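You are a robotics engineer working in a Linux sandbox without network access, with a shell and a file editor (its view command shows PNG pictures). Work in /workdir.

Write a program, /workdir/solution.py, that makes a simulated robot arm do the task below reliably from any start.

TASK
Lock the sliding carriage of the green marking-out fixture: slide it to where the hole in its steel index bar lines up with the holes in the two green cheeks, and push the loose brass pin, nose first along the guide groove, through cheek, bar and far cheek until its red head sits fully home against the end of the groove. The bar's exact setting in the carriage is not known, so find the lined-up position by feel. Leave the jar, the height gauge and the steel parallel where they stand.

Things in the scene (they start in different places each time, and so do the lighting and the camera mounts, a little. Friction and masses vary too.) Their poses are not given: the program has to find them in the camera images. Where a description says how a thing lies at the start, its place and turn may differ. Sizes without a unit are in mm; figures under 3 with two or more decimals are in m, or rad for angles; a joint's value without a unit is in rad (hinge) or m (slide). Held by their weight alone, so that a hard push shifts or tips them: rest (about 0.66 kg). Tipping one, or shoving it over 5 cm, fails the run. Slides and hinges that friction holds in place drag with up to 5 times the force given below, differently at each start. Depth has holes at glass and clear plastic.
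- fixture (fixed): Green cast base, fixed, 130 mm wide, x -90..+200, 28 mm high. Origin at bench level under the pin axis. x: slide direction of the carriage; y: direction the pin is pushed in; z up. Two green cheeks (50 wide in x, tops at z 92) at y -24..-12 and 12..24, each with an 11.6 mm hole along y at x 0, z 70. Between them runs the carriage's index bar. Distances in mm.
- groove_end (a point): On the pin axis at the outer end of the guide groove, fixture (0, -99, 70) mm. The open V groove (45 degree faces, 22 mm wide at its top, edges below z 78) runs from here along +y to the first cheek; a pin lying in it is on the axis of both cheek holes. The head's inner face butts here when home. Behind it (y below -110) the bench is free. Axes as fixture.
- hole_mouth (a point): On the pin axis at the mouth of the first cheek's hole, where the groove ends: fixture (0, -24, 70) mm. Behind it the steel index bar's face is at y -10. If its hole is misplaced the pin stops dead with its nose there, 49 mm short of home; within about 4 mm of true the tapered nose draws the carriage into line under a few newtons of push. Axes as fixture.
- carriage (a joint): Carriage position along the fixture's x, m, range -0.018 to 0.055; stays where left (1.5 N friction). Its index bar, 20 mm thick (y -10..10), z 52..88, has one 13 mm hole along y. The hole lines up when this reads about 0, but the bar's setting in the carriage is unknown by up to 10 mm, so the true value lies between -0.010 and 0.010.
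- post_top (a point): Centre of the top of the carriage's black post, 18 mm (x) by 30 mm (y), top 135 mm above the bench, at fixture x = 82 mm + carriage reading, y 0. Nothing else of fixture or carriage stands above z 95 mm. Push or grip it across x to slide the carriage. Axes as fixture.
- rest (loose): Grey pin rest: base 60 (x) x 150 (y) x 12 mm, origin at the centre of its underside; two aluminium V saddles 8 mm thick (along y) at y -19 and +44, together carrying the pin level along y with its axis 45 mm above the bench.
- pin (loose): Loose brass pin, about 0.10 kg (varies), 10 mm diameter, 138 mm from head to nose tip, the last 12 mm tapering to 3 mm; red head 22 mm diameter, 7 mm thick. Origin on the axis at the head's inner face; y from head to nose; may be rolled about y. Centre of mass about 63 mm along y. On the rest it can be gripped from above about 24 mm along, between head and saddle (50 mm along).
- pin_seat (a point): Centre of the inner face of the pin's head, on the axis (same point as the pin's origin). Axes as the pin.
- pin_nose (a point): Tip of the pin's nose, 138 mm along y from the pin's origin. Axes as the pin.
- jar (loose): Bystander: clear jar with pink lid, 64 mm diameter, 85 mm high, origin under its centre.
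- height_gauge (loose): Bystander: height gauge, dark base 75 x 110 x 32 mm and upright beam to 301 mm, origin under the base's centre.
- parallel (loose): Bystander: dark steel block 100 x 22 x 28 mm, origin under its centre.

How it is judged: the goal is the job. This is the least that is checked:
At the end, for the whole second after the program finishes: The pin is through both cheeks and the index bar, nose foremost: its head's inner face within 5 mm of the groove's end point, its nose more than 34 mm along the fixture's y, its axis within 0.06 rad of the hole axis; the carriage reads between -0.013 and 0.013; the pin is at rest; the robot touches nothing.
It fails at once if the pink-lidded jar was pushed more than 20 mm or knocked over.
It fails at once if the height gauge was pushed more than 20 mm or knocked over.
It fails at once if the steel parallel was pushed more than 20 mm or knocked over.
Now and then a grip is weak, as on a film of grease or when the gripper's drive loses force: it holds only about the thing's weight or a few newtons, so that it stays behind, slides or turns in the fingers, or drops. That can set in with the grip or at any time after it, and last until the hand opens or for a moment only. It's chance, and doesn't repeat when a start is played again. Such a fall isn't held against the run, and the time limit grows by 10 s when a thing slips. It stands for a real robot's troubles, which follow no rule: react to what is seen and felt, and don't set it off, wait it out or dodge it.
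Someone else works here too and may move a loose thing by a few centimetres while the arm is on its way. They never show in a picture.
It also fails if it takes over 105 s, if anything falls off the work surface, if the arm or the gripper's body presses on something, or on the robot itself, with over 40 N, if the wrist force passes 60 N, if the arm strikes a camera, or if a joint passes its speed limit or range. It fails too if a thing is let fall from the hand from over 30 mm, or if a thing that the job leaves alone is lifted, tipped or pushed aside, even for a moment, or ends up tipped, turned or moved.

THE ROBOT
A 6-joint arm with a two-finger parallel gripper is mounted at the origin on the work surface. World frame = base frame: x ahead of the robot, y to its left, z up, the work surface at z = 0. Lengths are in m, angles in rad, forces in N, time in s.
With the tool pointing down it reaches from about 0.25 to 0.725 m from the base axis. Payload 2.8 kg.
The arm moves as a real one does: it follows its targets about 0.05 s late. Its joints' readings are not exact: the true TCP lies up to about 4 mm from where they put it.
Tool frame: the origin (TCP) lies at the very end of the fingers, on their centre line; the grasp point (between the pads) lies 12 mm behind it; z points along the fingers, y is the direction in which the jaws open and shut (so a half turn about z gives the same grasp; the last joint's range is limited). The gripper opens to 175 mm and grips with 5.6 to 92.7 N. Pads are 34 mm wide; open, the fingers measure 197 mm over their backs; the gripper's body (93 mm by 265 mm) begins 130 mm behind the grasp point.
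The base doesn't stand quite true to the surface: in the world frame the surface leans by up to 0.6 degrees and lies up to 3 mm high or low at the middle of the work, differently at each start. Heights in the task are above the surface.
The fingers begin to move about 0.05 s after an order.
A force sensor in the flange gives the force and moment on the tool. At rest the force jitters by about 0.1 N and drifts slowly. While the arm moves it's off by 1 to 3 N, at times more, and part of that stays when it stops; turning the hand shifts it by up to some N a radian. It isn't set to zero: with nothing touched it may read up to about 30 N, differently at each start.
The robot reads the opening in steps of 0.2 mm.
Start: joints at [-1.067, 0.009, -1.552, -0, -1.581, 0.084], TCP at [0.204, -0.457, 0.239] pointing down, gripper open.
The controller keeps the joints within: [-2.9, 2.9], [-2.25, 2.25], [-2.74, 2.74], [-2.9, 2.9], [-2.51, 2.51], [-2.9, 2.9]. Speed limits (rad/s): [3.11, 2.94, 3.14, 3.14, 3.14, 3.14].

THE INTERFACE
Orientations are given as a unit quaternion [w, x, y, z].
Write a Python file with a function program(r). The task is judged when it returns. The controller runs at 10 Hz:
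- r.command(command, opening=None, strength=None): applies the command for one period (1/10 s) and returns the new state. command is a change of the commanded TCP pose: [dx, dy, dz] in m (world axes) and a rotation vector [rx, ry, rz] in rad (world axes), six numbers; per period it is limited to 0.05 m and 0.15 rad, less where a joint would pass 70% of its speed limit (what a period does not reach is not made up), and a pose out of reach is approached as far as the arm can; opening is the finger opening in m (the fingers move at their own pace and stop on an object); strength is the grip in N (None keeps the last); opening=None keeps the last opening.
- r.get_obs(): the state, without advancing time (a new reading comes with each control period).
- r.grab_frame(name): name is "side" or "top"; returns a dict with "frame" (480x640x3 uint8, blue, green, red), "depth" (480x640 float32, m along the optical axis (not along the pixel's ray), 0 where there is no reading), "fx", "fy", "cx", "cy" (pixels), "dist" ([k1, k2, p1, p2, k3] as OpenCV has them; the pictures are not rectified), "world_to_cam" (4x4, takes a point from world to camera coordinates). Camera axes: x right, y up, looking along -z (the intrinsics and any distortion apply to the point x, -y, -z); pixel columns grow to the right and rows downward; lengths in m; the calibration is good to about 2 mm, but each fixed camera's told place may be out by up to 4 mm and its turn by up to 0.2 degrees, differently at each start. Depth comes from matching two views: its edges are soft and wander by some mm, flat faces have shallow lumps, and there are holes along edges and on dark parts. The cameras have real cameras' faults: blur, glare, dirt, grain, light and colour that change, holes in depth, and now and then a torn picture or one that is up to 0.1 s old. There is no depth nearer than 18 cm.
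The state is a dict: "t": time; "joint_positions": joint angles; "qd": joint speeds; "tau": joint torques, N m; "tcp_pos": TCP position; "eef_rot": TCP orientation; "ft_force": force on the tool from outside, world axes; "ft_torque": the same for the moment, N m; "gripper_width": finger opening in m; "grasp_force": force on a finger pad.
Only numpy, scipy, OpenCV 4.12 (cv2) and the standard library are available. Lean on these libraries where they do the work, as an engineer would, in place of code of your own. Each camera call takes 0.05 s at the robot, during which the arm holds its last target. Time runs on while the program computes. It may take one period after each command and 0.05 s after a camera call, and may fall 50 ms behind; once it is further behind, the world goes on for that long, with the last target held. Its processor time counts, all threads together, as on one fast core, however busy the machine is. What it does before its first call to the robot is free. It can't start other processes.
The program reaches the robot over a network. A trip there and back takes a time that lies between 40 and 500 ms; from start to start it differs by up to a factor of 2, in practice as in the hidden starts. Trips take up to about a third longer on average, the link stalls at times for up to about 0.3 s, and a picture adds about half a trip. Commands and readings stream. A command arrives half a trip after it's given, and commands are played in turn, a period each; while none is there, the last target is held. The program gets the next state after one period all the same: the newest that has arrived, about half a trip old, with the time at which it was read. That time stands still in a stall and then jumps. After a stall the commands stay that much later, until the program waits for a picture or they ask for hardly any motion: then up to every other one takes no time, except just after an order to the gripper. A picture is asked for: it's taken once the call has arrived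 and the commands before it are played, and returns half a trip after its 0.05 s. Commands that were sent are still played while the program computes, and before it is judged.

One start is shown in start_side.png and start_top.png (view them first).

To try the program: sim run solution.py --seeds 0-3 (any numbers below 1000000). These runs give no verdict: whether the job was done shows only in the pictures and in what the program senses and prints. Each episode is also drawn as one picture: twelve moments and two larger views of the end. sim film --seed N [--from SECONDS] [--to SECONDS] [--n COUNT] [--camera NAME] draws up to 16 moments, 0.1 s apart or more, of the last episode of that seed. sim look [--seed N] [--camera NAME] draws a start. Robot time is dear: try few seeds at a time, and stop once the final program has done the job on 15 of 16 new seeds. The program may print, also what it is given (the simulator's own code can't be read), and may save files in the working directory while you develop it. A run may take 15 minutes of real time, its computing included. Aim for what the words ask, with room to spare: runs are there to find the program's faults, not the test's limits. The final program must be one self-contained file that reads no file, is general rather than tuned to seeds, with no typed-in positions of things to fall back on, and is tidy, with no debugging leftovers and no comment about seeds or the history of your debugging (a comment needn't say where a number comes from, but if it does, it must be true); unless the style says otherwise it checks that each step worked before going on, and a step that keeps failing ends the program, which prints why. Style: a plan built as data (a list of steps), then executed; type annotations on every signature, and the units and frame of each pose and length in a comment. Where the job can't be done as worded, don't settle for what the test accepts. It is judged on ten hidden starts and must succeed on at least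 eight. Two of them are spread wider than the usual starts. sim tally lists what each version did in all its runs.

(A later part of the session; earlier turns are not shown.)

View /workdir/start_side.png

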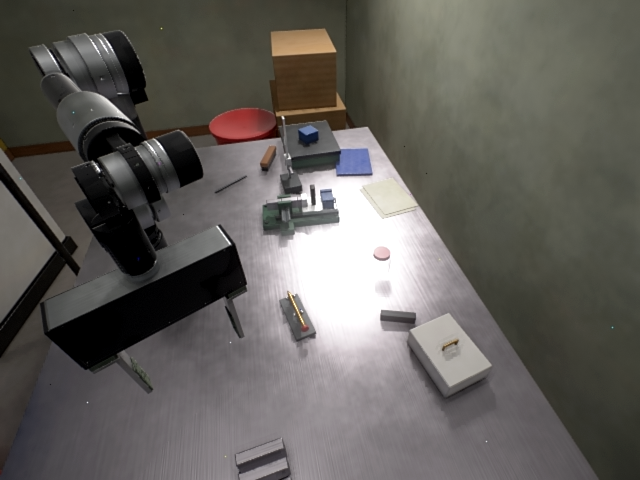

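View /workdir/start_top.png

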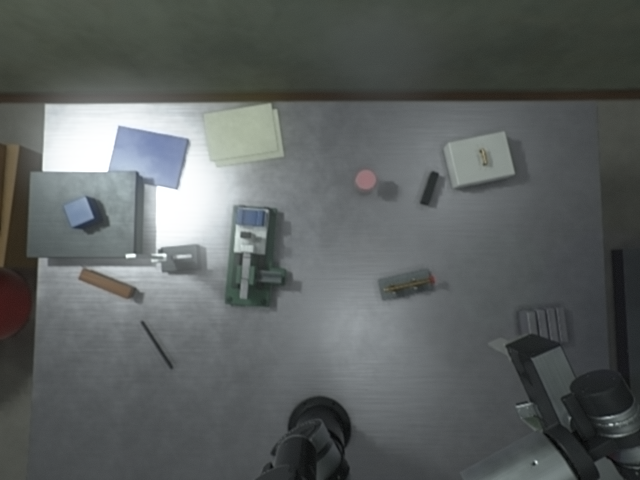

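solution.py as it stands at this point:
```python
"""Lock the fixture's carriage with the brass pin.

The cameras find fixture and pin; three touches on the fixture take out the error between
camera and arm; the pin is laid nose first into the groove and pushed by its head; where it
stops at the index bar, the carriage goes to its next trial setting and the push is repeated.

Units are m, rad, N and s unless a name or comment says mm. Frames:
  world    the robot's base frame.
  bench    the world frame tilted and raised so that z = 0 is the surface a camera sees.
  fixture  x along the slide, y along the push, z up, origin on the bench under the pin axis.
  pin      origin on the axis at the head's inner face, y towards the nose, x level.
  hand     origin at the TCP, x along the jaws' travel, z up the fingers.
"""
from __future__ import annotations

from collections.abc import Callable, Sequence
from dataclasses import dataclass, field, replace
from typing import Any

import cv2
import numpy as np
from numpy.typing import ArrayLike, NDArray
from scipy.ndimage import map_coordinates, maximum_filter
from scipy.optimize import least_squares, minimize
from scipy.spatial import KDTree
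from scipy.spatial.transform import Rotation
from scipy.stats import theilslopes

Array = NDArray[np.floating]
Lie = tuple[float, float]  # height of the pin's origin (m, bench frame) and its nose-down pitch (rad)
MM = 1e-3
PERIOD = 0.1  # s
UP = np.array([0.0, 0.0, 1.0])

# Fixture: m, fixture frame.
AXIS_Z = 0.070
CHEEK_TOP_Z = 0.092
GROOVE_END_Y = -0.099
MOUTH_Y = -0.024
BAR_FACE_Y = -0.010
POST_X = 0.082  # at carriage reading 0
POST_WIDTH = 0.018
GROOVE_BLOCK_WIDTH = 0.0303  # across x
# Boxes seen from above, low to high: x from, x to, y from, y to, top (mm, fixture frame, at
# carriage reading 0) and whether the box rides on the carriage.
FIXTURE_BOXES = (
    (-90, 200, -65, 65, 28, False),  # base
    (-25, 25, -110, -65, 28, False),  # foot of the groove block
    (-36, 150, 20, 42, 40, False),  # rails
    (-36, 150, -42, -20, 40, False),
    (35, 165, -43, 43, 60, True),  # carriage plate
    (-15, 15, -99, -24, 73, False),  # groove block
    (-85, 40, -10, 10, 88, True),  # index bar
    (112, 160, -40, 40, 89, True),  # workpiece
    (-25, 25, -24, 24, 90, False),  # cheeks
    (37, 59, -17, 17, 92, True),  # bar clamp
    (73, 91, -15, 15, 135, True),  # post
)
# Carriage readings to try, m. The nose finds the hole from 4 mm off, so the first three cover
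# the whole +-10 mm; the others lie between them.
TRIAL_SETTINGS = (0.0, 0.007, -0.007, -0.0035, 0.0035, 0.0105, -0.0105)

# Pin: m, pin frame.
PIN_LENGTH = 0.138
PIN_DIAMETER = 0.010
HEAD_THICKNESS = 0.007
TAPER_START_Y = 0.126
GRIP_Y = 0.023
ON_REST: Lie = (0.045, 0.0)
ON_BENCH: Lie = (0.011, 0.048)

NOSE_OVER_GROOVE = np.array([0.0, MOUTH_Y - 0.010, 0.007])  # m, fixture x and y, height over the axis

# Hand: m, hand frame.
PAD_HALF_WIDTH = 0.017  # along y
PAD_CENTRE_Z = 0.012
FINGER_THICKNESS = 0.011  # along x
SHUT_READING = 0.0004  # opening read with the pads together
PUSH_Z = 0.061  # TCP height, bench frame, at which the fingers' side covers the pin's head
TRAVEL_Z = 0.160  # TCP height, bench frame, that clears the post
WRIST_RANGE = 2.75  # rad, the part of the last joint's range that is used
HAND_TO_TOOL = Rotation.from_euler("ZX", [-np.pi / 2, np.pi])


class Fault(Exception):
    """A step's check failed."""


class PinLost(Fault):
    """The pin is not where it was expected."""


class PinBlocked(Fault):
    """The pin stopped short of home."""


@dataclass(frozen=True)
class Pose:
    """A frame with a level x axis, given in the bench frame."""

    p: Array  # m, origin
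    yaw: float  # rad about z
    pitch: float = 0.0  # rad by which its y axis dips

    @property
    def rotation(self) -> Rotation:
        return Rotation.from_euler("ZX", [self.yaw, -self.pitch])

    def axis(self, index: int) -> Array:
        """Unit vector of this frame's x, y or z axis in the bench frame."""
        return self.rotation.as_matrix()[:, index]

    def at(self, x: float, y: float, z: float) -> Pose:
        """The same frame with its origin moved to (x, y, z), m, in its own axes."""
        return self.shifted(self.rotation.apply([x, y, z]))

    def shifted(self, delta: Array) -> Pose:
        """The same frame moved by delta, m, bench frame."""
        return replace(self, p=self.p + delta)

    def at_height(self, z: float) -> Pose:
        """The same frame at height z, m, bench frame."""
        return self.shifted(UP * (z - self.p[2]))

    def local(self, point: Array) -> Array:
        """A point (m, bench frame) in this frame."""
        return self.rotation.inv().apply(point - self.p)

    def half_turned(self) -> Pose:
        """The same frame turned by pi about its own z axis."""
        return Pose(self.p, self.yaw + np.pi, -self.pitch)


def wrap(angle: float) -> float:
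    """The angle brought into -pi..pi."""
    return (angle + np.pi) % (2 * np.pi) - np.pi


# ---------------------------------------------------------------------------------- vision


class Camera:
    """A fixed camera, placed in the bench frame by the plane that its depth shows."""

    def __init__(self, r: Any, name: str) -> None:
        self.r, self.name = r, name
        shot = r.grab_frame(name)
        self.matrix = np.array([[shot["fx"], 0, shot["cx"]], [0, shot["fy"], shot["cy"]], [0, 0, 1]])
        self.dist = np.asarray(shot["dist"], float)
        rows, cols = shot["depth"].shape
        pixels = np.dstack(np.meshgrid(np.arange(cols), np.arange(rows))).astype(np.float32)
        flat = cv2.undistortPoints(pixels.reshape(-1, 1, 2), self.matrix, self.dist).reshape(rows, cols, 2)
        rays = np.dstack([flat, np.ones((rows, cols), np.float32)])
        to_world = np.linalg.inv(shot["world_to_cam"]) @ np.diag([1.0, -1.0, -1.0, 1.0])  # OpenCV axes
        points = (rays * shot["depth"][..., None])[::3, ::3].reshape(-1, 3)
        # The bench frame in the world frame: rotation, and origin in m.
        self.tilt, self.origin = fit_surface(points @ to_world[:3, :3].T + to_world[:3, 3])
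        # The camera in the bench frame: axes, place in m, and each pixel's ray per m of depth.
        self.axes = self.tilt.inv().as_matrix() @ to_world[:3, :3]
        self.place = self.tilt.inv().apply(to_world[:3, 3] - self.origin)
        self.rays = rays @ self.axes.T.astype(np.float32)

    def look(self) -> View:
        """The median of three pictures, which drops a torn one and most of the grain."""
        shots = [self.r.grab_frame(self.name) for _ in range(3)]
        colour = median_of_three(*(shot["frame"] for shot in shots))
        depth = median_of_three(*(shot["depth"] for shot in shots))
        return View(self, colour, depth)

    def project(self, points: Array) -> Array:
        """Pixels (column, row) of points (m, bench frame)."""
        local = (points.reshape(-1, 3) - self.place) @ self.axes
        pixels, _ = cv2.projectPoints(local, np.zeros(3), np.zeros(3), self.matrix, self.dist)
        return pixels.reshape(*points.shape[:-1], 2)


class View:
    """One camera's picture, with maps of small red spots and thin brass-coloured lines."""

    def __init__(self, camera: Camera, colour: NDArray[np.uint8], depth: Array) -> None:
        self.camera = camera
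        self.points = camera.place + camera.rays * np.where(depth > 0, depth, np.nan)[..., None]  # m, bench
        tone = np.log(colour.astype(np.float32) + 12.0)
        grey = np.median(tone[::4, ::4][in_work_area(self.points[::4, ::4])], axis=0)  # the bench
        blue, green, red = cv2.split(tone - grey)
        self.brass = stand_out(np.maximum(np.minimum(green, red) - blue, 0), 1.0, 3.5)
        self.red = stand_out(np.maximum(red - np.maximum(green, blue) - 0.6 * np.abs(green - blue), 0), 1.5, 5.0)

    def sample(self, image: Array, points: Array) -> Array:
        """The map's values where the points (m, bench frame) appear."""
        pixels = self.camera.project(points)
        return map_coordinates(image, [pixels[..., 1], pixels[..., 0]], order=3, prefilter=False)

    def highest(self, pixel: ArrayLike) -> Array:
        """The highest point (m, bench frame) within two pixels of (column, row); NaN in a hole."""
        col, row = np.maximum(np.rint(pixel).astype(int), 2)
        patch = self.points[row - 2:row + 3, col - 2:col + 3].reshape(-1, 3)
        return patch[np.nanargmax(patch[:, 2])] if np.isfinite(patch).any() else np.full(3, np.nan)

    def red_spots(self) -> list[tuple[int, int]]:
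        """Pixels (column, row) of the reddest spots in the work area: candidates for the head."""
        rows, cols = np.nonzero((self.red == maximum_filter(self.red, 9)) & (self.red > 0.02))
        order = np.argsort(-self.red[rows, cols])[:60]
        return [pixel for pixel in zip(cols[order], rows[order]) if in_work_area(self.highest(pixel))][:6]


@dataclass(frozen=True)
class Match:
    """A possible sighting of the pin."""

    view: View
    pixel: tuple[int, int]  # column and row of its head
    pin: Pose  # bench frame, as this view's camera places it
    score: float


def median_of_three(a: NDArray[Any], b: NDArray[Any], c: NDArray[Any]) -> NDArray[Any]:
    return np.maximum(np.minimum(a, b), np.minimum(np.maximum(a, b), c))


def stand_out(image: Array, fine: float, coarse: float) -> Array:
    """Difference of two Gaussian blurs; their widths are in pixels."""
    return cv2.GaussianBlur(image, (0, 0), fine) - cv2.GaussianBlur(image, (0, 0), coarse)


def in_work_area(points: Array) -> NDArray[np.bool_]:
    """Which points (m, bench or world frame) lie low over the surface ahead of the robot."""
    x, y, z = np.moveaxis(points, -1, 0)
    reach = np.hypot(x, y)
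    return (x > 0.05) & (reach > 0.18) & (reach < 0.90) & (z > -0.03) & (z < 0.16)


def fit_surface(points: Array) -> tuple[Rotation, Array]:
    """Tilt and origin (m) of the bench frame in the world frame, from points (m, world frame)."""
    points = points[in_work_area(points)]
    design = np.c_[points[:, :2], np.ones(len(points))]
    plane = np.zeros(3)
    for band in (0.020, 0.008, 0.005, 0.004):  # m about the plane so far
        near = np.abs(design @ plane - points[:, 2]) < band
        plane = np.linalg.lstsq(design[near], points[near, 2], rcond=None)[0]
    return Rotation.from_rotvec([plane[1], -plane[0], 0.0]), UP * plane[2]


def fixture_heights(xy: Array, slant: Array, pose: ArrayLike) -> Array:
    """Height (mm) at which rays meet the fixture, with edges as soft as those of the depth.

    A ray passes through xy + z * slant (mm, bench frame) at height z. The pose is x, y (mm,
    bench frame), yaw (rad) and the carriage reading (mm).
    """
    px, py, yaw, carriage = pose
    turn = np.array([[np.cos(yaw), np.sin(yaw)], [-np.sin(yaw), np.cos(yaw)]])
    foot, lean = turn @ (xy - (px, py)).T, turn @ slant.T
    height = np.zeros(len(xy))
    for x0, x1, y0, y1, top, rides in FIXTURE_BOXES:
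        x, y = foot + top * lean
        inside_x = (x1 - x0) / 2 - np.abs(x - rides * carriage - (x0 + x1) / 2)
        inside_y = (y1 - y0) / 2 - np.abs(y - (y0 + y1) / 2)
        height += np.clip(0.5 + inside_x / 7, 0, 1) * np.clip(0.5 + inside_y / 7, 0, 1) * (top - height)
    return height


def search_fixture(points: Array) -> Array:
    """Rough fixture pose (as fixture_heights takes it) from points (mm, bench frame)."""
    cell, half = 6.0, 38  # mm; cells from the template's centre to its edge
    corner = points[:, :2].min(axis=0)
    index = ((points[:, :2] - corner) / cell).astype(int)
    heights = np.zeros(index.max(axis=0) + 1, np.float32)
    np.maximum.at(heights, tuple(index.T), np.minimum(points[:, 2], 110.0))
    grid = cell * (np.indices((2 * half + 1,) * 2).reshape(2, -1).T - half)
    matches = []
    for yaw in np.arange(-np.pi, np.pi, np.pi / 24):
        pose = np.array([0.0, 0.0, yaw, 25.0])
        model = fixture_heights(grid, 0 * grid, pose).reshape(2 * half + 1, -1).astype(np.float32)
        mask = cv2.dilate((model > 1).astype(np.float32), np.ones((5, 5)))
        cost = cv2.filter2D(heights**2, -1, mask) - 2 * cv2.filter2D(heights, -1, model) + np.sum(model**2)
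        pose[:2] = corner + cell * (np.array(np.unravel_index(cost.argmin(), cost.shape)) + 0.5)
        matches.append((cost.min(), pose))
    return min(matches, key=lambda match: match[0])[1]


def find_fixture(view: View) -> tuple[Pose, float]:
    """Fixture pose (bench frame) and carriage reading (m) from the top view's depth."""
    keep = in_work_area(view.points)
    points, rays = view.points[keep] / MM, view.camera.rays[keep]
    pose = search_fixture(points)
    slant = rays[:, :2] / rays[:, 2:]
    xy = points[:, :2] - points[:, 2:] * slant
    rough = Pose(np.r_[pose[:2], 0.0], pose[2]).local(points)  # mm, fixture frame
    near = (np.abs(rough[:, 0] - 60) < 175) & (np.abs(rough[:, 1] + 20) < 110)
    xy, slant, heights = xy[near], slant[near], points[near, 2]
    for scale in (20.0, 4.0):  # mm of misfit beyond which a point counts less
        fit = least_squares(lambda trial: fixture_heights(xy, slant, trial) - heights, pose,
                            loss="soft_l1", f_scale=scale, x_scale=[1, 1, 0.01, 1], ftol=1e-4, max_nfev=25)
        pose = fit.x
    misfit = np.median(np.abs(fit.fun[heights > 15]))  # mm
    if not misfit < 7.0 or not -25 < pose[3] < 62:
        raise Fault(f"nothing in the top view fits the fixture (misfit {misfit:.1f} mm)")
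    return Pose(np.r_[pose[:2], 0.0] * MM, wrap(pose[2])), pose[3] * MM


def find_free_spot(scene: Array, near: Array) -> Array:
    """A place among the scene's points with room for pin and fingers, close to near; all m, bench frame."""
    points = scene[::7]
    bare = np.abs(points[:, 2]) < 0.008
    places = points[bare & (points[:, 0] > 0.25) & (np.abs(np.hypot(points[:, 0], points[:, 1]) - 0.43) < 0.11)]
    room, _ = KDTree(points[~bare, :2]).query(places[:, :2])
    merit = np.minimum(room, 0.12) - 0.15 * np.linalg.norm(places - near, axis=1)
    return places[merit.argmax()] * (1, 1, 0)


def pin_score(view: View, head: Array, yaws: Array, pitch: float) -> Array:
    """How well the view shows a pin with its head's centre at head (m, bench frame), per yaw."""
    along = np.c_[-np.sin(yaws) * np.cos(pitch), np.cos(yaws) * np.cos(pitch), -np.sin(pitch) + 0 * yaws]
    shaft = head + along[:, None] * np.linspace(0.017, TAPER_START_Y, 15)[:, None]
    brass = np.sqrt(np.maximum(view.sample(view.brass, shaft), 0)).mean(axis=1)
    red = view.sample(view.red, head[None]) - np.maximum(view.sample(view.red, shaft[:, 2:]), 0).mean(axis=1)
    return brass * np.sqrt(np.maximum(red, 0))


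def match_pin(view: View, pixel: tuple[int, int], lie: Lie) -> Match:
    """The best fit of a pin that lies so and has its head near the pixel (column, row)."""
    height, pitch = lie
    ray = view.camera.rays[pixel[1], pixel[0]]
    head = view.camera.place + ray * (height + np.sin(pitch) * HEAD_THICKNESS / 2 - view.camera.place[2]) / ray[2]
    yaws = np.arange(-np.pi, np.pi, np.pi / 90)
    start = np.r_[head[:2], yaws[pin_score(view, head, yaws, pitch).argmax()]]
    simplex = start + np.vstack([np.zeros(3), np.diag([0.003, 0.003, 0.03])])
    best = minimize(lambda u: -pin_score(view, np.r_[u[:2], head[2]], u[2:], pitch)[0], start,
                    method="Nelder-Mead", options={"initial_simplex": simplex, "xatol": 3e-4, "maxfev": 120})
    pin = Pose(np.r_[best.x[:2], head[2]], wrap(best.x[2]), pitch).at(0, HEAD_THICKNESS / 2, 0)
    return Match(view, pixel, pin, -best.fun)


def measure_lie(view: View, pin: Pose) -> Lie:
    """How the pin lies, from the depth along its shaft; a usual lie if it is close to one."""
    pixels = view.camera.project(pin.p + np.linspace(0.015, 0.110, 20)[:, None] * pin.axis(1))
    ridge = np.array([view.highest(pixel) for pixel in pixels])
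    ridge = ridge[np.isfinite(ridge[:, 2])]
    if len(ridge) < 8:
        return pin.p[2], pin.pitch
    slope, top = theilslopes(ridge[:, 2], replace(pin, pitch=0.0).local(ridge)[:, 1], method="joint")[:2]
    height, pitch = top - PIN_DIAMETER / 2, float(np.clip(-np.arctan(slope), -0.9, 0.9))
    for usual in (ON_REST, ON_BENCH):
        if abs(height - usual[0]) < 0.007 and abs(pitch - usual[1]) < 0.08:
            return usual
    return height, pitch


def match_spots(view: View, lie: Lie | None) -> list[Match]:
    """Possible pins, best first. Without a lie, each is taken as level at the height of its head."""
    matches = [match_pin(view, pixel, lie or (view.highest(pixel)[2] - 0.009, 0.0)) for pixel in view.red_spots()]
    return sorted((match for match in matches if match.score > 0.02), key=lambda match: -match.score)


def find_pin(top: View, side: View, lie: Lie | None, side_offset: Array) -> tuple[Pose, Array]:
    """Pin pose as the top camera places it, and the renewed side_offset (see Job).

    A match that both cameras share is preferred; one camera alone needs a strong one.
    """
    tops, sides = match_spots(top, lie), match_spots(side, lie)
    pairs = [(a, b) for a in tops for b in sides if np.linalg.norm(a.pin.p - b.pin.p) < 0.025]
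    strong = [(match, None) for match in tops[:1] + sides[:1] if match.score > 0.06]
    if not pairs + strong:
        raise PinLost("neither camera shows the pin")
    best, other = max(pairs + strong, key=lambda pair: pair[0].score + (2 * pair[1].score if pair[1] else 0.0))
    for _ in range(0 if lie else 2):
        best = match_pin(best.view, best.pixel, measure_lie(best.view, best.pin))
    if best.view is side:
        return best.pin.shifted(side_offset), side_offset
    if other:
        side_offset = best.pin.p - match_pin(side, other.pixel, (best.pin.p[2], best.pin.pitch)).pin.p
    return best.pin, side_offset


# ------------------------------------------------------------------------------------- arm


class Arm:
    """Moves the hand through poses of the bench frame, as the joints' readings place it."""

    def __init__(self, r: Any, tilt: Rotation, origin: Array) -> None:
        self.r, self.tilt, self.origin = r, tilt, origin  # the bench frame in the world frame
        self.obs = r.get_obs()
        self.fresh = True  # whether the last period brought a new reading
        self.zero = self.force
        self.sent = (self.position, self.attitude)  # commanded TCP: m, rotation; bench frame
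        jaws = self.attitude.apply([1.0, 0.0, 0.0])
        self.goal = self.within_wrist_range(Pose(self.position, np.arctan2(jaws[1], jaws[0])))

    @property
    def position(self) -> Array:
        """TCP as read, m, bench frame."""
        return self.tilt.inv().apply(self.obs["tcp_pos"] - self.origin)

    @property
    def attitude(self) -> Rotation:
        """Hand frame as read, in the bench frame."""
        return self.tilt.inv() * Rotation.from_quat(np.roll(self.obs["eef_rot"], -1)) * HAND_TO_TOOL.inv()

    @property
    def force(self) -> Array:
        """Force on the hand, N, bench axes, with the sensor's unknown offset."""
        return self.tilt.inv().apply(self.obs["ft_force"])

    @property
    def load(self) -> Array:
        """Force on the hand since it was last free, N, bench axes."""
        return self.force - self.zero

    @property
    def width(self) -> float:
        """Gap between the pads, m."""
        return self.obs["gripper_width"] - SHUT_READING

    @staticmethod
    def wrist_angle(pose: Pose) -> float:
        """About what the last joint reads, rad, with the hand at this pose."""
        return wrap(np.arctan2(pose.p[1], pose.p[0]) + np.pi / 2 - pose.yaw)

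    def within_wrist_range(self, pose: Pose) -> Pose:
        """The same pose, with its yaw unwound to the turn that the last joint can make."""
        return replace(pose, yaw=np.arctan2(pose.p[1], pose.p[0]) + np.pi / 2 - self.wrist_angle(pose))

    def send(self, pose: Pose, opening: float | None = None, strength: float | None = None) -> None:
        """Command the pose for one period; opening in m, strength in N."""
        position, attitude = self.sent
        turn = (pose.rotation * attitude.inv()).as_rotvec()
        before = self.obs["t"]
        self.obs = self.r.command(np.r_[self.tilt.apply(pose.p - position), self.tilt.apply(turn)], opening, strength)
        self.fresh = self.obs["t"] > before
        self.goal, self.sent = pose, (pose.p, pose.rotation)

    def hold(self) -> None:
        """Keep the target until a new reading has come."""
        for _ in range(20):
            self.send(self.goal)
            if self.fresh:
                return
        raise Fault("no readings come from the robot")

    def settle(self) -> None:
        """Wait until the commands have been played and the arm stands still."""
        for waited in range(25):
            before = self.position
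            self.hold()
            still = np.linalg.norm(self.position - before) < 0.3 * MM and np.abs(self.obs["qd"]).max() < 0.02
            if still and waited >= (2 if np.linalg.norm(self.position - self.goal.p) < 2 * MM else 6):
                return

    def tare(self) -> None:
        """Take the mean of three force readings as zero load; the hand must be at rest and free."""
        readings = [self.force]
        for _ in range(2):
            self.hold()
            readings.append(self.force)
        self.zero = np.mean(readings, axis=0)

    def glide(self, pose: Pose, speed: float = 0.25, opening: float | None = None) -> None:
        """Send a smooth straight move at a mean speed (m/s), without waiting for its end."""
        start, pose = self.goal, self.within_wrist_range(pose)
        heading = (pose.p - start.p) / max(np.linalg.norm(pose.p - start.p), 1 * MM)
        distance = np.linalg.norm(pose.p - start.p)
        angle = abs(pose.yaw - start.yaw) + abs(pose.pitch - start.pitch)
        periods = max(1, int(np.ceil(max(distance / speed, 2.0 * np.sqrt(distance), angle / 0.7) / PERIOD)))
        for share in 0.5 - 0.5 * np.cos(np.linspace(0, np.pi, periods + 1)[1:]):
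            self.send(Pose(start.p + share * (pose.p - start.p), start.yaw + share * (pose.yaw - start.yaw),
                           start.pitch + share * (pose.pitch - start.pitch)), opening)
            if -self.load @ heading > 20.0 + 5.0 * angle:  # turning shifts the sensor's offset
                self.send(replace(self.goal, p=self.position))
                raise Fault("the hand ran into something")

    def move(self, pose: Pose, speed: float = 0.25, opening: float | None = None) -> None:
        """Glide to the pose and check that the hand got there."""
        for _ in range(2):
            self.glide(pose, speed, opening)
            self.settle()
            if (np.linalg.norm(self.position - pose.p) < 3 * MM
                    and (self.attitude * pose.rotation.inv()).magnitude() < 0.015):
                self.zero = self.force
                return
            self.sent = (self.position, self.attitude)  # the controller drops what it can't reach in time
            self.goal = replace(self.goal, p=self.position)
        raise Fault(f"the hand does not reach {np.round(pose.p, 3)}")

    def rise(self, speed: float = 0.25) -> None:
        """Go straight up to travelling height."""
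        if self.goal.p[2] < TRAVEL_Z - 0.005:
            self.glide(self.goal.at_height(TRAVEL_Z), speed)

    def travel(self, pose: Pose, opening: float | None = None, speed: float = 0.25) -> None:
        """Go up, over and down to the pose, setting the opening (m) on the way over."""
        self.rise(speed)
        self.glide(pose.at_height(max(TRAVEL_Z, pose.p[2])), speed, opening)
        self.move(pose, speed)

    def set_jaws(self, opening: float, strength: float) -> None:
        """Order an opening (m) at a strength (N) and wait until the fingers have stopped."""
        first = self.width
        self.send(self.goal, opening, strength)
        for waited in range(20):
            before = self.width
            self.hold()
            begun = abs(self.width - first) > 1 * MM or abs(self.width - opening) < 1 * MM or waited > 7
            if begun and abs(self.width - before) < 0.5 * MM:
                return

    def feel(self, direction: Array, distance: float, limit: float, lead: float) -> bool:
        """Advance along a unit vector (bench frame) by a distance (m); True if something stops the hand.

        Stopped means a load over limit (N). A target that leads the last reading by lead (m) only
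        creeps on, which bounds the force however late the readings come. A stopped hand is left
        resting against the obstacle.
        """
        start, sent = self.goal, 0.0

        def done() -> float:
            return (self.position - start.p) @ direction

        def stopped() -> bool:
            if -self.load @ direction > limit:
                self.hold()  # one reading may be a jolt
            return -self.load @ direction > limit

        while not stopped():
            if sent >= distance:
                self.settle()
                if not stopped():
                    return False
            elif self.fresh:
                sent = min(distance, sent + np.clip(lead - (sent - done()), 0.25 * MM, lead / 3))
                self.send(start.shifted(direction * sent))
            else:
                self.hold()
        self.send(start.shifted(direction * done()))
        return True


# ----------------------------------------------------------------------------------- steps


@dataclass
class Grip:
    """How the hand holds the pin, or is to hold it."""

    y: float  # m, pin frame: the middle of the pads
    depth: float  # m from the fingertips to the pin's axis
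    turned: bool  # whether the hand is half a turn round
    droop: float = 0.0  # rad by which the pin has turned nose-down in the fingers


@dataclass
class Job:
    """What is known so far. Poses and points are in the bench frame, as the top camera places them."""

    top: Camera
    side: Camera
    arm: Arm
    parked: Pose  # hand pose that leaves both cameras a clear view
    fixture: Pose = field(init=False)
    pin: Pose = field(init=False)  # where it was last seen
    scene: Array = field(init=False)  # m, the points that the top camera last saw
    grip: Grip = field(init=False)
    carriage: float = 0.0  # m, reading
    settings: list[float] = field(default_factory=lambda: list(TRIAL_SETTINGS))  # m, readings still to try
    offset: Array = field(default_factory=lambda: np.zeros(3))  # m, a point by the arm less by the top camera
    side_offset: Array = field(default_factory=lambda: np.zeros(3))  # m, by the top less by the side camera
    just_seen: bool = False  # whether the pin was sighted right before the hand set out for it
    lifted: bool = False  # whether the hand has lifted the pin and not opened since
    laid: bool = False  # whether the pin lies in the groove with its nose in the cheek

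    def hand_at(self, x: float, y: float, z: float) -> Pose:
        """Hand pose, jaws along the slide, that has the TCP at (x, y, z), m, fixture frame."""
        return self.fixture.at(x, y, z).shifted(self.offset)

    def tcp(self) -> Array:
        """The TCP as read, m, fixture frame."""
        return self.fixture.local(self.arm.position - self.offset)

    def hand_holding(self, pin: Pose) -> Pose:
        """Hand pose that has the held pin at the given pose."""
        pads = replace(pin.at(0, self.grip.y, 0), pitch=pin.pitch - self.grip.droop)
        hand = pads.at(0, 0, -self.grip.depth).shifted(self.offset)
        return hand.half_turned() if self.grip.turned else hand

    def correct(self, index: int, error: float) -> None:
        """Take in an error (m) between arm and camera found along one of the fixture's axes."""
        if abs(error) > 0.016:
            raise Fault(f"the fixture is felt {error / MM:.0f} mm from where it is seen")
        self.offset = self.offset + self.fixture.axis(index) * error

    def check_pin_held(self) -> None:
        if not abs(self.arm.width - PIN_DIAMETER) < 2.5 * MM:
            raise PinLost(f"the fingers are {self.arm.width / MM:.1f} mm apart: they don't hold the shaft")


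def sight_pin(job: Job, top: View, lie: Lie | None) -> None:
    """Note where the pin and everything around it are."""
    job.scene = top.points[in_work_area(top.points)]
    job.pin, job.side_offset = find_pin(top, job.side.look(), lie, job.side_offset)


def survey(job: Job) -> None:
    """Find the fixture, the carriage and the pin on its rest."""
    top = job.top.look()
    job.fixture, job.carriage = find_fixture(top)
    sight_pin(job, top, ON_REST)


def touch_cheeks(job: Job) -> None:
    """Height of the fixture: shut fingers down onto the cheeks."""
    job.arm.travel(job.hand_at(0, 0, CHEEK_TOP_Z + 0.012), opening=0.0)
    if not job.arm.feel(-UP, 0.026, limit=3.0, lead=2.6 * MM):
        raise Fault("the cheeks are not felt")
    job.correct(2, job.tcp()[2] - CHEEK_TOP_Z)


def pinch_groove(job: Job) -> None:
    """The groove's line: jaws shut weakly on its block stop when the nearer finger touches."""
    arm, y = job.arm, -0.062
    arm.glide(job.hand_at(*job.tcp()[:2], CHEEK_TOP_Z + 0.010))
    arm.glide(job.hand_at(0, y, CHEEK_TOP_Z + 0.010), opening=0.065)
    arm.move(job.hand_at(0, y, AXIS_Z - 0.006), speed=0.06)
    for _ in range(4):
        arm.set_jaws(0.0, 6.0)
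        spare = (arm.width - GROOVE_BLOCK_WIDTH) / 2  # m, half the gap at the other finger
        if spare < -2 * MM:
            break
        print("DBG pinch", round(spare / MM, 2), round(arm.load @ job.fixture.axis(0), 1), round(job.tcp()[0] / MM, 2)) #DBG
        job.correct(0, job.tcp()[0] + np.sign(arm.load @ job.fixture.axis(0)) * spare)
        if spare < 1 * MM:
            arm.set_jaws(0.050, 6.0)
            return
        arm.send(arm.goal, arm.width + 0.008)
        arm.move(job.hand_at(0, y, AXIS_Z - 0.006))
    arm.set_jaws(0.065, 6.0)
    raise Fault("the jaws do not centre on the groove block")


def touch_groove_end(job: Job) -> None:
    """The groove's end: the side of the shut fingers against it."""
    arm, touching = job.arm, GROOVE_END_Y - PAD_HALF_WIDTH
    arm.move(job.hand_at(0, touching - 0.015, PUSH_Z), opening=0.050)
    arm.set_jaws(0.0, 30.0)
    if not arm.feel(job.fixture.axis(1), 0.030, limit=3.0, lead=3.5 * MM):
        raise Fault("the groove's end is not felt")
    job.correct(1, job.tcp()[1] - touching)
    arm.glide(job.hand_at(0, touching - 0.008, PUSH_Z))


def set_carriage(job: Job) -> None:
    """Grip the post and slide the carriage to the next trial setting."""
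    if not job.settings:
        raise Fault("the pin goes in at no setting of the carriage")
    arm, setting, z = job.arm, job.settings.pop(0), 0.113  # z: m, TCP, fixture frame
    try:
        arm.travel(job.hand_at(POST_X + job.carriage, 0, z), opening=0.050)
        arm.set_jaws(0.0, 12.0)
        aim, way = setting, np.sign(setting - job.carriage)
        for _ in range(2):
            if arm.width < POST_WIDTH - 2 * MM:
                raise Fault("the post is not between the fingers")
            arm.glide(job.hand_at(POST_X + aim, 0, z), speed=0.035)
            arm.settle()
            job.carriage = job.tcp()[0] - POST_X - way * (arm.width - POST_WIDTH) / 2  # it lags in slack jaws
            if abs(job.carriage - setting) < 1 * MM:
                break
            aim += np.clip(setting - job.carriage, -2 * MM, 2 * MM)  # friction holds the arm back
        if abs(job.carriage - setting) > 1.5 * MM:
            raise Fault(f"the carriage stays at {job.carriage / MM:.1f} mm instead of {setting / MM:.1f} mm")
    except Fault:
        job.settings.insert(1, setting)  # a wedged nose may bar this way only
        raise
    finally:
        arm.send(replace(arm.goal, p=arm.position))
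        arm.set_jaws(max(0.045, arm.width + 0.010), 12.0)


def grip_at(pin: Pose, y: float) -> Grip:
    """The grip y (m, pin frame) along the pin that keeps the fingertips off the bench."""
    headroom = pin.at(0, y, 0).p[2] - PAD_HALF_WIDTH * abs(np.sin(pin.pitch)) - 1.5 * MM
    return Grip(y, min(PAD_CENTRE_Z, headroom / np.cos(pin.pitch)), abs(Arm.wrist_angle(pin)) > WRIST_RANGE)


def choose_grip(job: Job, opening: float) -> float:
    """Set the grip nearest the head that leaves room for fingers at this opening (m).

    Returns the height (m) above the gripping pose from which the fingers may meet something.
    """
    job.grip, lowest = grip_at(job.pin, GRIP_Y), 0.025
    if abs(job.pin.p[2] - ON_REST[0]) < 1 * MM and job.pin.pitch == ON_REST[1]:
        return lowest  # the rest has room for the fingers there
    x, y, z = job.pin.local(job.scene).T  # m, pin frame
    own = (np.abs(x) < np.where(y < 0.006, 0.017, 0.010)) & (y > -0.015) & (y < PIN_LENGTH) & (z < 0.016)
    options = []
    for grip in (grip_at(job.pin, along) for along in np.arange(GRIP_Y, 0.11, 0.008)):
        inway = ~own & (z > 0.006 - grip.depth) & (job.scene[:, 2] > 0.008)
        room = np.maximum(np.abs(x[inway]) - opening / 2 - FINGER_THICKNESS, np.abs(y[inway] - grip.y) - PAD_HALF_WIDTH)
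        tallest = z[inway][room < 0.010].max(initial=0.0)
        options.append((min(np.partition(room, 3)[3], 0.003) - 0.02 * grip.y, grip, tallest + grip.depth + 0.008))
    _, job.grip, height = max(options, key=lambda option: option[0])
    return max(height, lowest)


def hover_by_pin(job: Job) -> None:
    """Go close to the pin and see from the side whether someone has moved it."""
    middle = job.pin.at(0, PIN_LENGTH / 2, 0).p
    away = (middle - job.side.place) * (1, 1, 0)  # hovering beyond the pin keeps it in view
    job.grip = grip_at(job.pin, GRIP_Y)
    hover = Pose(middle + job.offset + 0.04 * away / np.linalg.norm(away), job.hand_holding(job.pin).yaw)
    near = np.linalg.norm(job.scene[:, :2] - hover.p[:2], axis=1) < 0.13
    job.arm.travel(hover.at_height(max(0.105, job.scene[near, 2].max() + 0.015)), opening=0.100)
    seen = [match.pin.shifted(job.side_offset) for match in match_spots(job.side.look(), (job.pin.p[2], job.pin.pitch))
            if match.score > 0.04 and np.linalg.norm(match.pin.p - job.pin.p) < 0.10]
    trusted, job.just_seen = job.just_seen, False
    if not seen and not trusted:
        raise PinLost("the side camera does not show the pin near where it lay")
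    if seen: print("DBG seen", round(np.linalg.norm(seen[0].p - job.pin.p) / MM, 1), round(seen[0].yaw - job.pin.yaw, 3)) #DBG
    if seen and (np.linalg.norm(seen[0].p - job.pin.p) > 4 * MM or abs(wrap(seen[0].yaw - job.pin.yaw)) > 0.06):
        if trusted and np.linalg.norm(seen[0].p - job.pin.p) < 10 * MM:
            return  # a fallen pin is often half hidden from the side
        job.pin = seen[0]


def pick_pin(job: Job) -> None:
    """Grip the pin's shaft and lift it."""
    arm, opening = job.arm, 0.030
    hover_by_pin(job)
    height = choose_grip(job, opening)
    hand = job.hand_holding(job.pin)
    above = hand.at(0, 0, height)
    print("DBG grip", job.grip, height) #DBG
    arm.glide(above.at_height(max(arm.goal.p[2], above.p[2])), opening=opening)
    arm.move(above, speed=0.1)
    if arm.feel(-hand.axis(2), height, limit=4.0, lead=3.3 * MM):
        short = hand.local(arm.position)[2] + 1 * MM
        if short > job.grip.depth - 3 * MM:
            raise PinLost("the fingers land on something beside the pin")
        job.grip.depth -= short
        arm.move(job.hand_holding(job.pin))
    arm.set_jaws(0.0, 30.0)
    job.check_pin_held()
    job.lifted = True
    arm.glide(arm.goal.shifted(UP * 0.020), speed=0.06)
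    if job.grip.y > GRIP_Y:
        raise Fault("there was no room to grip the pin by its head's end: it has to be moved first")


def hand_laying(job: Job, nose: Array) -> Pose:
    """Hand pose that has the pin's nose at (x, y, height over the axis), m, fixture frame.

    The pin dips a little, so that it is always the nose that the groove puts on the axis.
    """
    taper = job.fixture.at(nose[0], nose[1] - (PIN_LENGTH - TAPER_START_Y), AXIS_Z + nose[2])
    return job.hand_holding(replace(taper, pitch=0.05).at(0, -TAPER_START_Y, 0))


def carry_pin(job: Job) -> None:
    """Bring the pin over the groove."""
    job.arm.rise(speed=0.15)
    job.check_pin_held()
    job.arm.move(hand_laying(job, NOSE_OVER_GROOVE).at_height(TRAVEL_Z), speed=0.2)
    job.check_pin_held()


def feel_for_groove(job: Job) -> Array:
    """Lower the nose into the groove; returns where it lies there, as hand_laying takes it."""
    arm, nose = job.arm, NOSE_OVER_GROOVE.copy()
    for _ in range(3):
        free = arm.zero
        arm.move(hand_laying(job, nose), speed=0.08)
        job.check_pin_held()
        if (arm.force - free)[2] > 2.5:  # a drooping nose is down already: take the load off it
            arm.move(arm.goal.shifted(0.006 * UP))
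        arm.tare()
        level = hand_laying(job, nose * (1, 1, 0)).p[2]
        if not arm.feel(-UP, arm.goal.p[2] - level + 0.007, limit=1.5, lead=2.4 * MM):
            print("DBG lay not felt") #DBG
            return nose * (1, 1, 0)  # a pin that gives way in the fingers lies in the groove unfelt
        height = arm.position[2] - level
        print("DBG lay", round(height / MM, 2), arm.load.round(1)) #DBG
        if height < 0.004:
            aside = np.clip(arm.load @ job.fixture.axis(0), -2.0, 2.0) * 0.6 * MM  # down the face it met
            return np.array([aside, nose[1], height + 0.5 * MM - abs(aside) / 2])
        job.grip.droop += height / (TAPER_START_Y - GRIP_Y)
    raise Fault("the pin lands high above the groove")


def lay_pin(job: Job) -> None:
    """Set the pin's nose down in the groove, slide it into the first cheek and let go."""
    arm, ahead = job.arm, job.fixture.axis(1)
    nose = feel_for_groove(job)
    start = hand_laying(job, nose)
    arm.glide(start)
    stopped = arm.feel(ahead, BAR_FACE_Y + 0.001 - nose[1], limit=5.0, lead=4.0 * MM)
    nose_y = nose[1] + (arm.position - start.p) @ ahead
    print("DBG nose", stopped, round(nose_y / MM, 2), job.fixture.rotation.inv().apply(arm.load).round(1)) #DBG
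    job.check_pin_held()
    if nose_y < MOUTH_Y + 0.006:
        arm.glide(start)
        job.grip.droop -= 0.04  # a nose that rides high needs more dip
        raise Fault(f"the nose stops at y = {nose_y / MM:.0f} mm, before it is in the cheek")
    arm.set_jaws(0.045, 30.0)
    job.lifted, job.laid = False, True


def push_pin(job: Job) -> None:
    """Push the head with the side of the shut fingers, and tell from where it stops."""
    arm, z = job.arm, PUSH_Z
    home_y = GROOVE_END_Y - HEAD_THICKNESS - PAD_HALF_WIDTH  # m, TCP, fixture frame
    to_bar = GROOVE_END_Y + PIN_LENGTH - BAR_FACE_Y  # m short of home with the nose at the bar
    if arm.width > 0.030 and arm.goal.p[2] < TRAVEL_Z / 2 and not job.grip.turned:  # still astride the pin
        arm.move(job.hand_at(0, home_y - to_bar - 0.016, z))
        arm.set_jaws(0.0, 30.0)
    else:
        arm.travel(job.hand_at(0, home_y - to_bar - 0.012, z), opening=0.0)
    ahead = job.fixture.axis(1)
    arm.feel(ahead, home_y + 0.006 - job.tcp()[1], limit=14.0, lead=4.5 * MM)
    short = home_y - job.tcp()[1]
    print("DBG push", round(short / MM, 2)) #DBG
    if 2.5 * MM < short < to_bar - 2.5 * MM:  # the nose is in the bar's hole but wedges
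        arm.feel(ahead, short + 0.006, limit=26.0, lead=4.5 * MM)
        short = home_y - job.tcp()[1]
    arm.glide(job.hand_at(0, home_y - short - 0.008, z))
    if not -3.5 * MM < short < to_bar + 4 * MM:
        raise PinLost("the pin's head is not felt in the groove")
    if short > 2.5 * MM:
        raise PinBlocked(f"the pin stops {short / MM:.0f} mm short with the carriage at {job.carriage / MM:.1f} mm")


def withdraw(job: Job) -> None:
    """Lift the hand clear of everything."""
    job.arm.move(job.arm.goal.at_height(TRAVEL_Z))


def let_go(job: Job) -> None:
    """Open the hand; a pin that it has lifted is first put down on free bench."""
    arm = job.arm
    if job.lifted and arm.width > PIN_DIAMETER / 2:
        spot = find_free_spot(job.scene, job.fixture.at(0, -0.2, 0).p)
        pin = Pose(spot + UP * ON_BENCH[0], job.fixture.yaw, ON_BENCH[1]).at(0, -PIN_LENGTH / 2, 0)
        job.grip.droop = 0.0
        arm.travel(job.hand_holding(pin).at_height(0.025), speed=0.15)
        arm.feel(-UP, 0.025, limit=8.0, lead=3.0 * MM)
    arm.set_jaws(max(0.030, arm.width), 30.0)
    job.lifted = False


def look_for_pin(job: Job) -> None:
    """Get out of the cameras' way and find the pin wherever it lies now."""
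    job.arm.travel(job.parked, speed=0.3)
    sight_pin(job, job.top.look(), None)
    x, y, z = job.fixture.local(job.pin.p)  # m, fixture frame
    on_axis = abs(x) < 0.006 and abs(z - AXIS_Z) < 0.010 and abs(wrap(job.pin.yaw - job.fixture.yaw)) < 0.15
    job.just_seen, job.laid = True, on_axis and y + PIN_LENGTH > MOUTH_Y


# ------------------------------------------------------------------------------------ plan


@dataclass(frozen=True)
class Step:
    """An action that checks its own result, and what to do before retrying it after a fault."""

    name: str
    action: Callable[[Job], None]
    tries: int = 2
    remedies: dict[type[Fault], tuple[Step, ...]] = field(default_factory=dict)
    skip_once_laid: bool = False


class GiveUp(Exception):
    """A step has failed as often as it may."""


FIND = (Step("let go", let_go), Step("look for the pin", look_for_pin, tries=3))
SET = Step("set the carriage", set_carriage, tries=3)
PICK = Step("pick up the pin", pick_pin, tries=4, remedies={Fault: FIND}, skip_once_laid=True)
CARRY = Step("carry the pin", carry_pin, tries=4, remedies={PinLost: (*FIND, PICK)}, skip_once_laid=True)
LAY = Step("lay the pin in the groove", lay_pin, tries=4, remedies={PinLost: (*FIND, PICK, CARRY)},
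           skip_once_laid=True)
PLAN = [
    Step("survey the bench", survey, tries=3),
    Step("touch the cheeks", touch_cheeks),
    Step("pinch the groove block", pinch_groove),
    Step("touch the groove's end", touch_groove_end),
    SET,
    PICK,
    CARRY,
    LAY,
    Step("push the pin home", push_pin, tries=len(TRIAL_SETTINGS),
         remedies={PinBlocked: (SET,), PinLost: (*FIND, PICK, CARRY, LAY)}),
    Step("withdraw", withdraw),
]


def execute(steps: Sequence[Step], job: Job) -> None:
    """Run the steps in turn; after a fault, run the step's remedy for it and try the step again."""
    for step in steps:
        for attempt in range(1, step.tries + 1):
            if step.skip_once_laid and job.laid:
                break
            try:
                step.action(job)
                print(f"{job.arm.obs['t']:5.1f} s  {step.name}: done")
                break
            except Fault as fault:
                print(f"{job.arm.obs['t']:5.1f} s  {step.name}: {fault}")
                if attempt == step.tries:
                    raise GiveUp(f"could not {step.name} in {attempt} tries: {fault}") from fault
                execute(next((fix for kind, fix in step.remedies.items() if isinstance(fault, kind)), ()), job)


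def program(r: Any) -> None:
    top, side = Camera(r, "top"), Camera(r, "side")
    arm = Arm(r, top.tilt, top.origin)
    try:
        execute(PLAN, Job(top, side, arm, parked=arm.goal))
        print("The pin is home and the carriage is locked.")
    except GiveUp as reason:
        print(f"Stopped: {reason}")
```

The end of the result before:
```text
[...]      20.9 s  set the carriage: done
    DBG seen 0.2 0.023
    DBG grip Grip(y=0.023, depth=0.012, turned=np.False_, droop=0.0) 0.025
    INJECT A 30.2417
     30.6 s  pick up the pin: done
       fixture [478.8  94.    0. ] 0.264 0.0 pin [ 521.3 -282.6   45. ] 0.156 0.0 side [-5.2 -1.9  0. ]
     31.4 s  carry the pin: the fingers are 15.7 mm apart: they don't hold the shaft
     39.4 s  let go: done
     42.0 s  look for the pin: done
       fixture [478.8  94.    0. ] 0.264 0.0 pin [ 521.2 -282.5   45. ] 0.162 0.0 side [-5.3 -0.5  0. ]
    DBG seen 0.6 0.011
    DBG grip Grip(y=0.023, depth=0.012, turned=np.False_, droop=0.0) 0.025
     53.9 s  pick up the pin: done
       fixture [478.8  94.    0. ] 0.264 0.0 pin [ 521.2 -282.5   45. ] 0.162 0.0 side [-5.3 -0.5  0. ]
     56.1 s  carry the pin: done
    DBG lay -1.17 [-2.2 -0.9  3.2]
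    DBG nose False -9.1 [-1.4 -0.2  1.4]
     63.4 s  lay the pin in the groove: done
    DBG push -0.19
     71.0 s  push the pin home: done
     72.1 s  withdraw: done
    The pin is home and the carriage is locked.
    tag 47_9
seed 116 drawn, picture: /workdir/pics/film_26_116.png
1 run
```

```bash
cd /workdir; sim film --seed 18 --from 36 --to 83 --n 16 --camera side
```

View /workdir/pics/film_25_18.png

```text
picture: /workdir/pics/part_1_18.png
```

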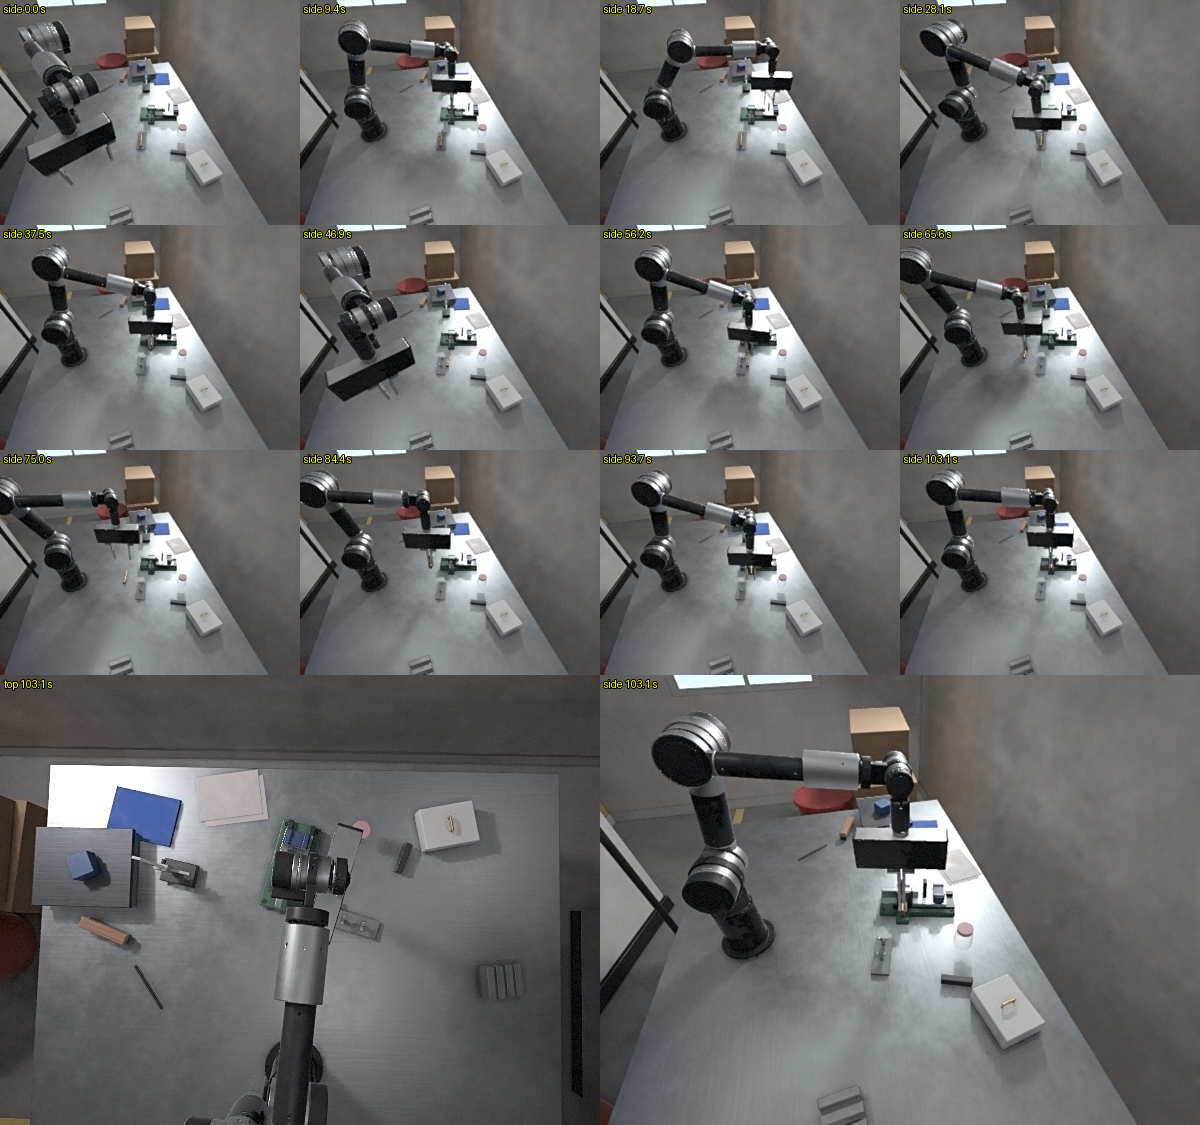

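```bash
cd /workdir; python3 - <<'E'
s=open('solution.py').read()
def rep(a,b,n=1):
    global s
    assert s.count(a)>=1,a
    s=s.replace(a,b) if n==0 else s.replace(a,b,n)
def span(a,b,new):
    global s
    i=s.index(a); j=s.index(b,i); s=s[:i]+new+s[j:]
span("    trusted, job.just_seen = job.just_seen, False","def pick_pin(",'''    if not seen:
        raise PinLost("the side camera does not show the pin near where it lay")
    print("DBG seen", round(np.linalg.norm(seen[0].p - job.pin.p) / MM, 1), round(seen[0].yaw - job.pin.yaw, 3)) #DBG
    if np.linalg.norm(seen[0].p - job.pin.p) > 3 * MM or abs(wrap(seen[0].yaw - job.pin.yaw)) > 0.06:
        job.pin = seen[0]


''')
span("    hover_by_pin(job)\n","    if arm.feel(-hand.axis(2)",'''    if job.just_seen:
        job.just_seen, over = False, TRAVEL_Z
    else:
        hover_by_pin(job)
        over = arm.goal.p[2]
    height = choose_grip(job, opening)
    hand = job.hand_holding(job.pin)
    above = hand.at(0, 0, height)
    print("DBG grip", job.grip, height) #DBG
    arm.glide(above.at_height(max(over, above.p[2])), opening=opening)
    arm.move(above, speed=0.15)
''')
rep("    nose = feel_for_groove(job)\n","    nose = feel_for_groove(job)\n    job.check_pin_held()\n")
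rep("    if job.lifted and arm.width > PIN_DIAMETER / 2:","    if job.lifted and arm.width > PIN_DIAMETER / 2:")
open('solution.py','w').write(s)
E
python3 - <<'E'
import pickle,glob,cv2,numpy as np
ims=[]
for fn in sorted(glob.glob('data/f_*.pkl')):
    fr=pickle.load(open(fn,'rb')); a,b=fr[6]['frame'],fr[9]['frame']
    g=lambda x:cv2.equalizeHist(cv2.cvtColor(x,cv2.COLOR_BGR2GRAY))[110:410,220:520]
    ims.append(np.dstack([g(a),g(a),g(b)]))
ims+= [0*ims[0]]*(-len(ims)%6)
cv2.imwrite('o.png',np.vstack([np.hstack(ims[k:k+6]) for k in range(0,len(ims),6)]))
E
```

View /workdir/o.png

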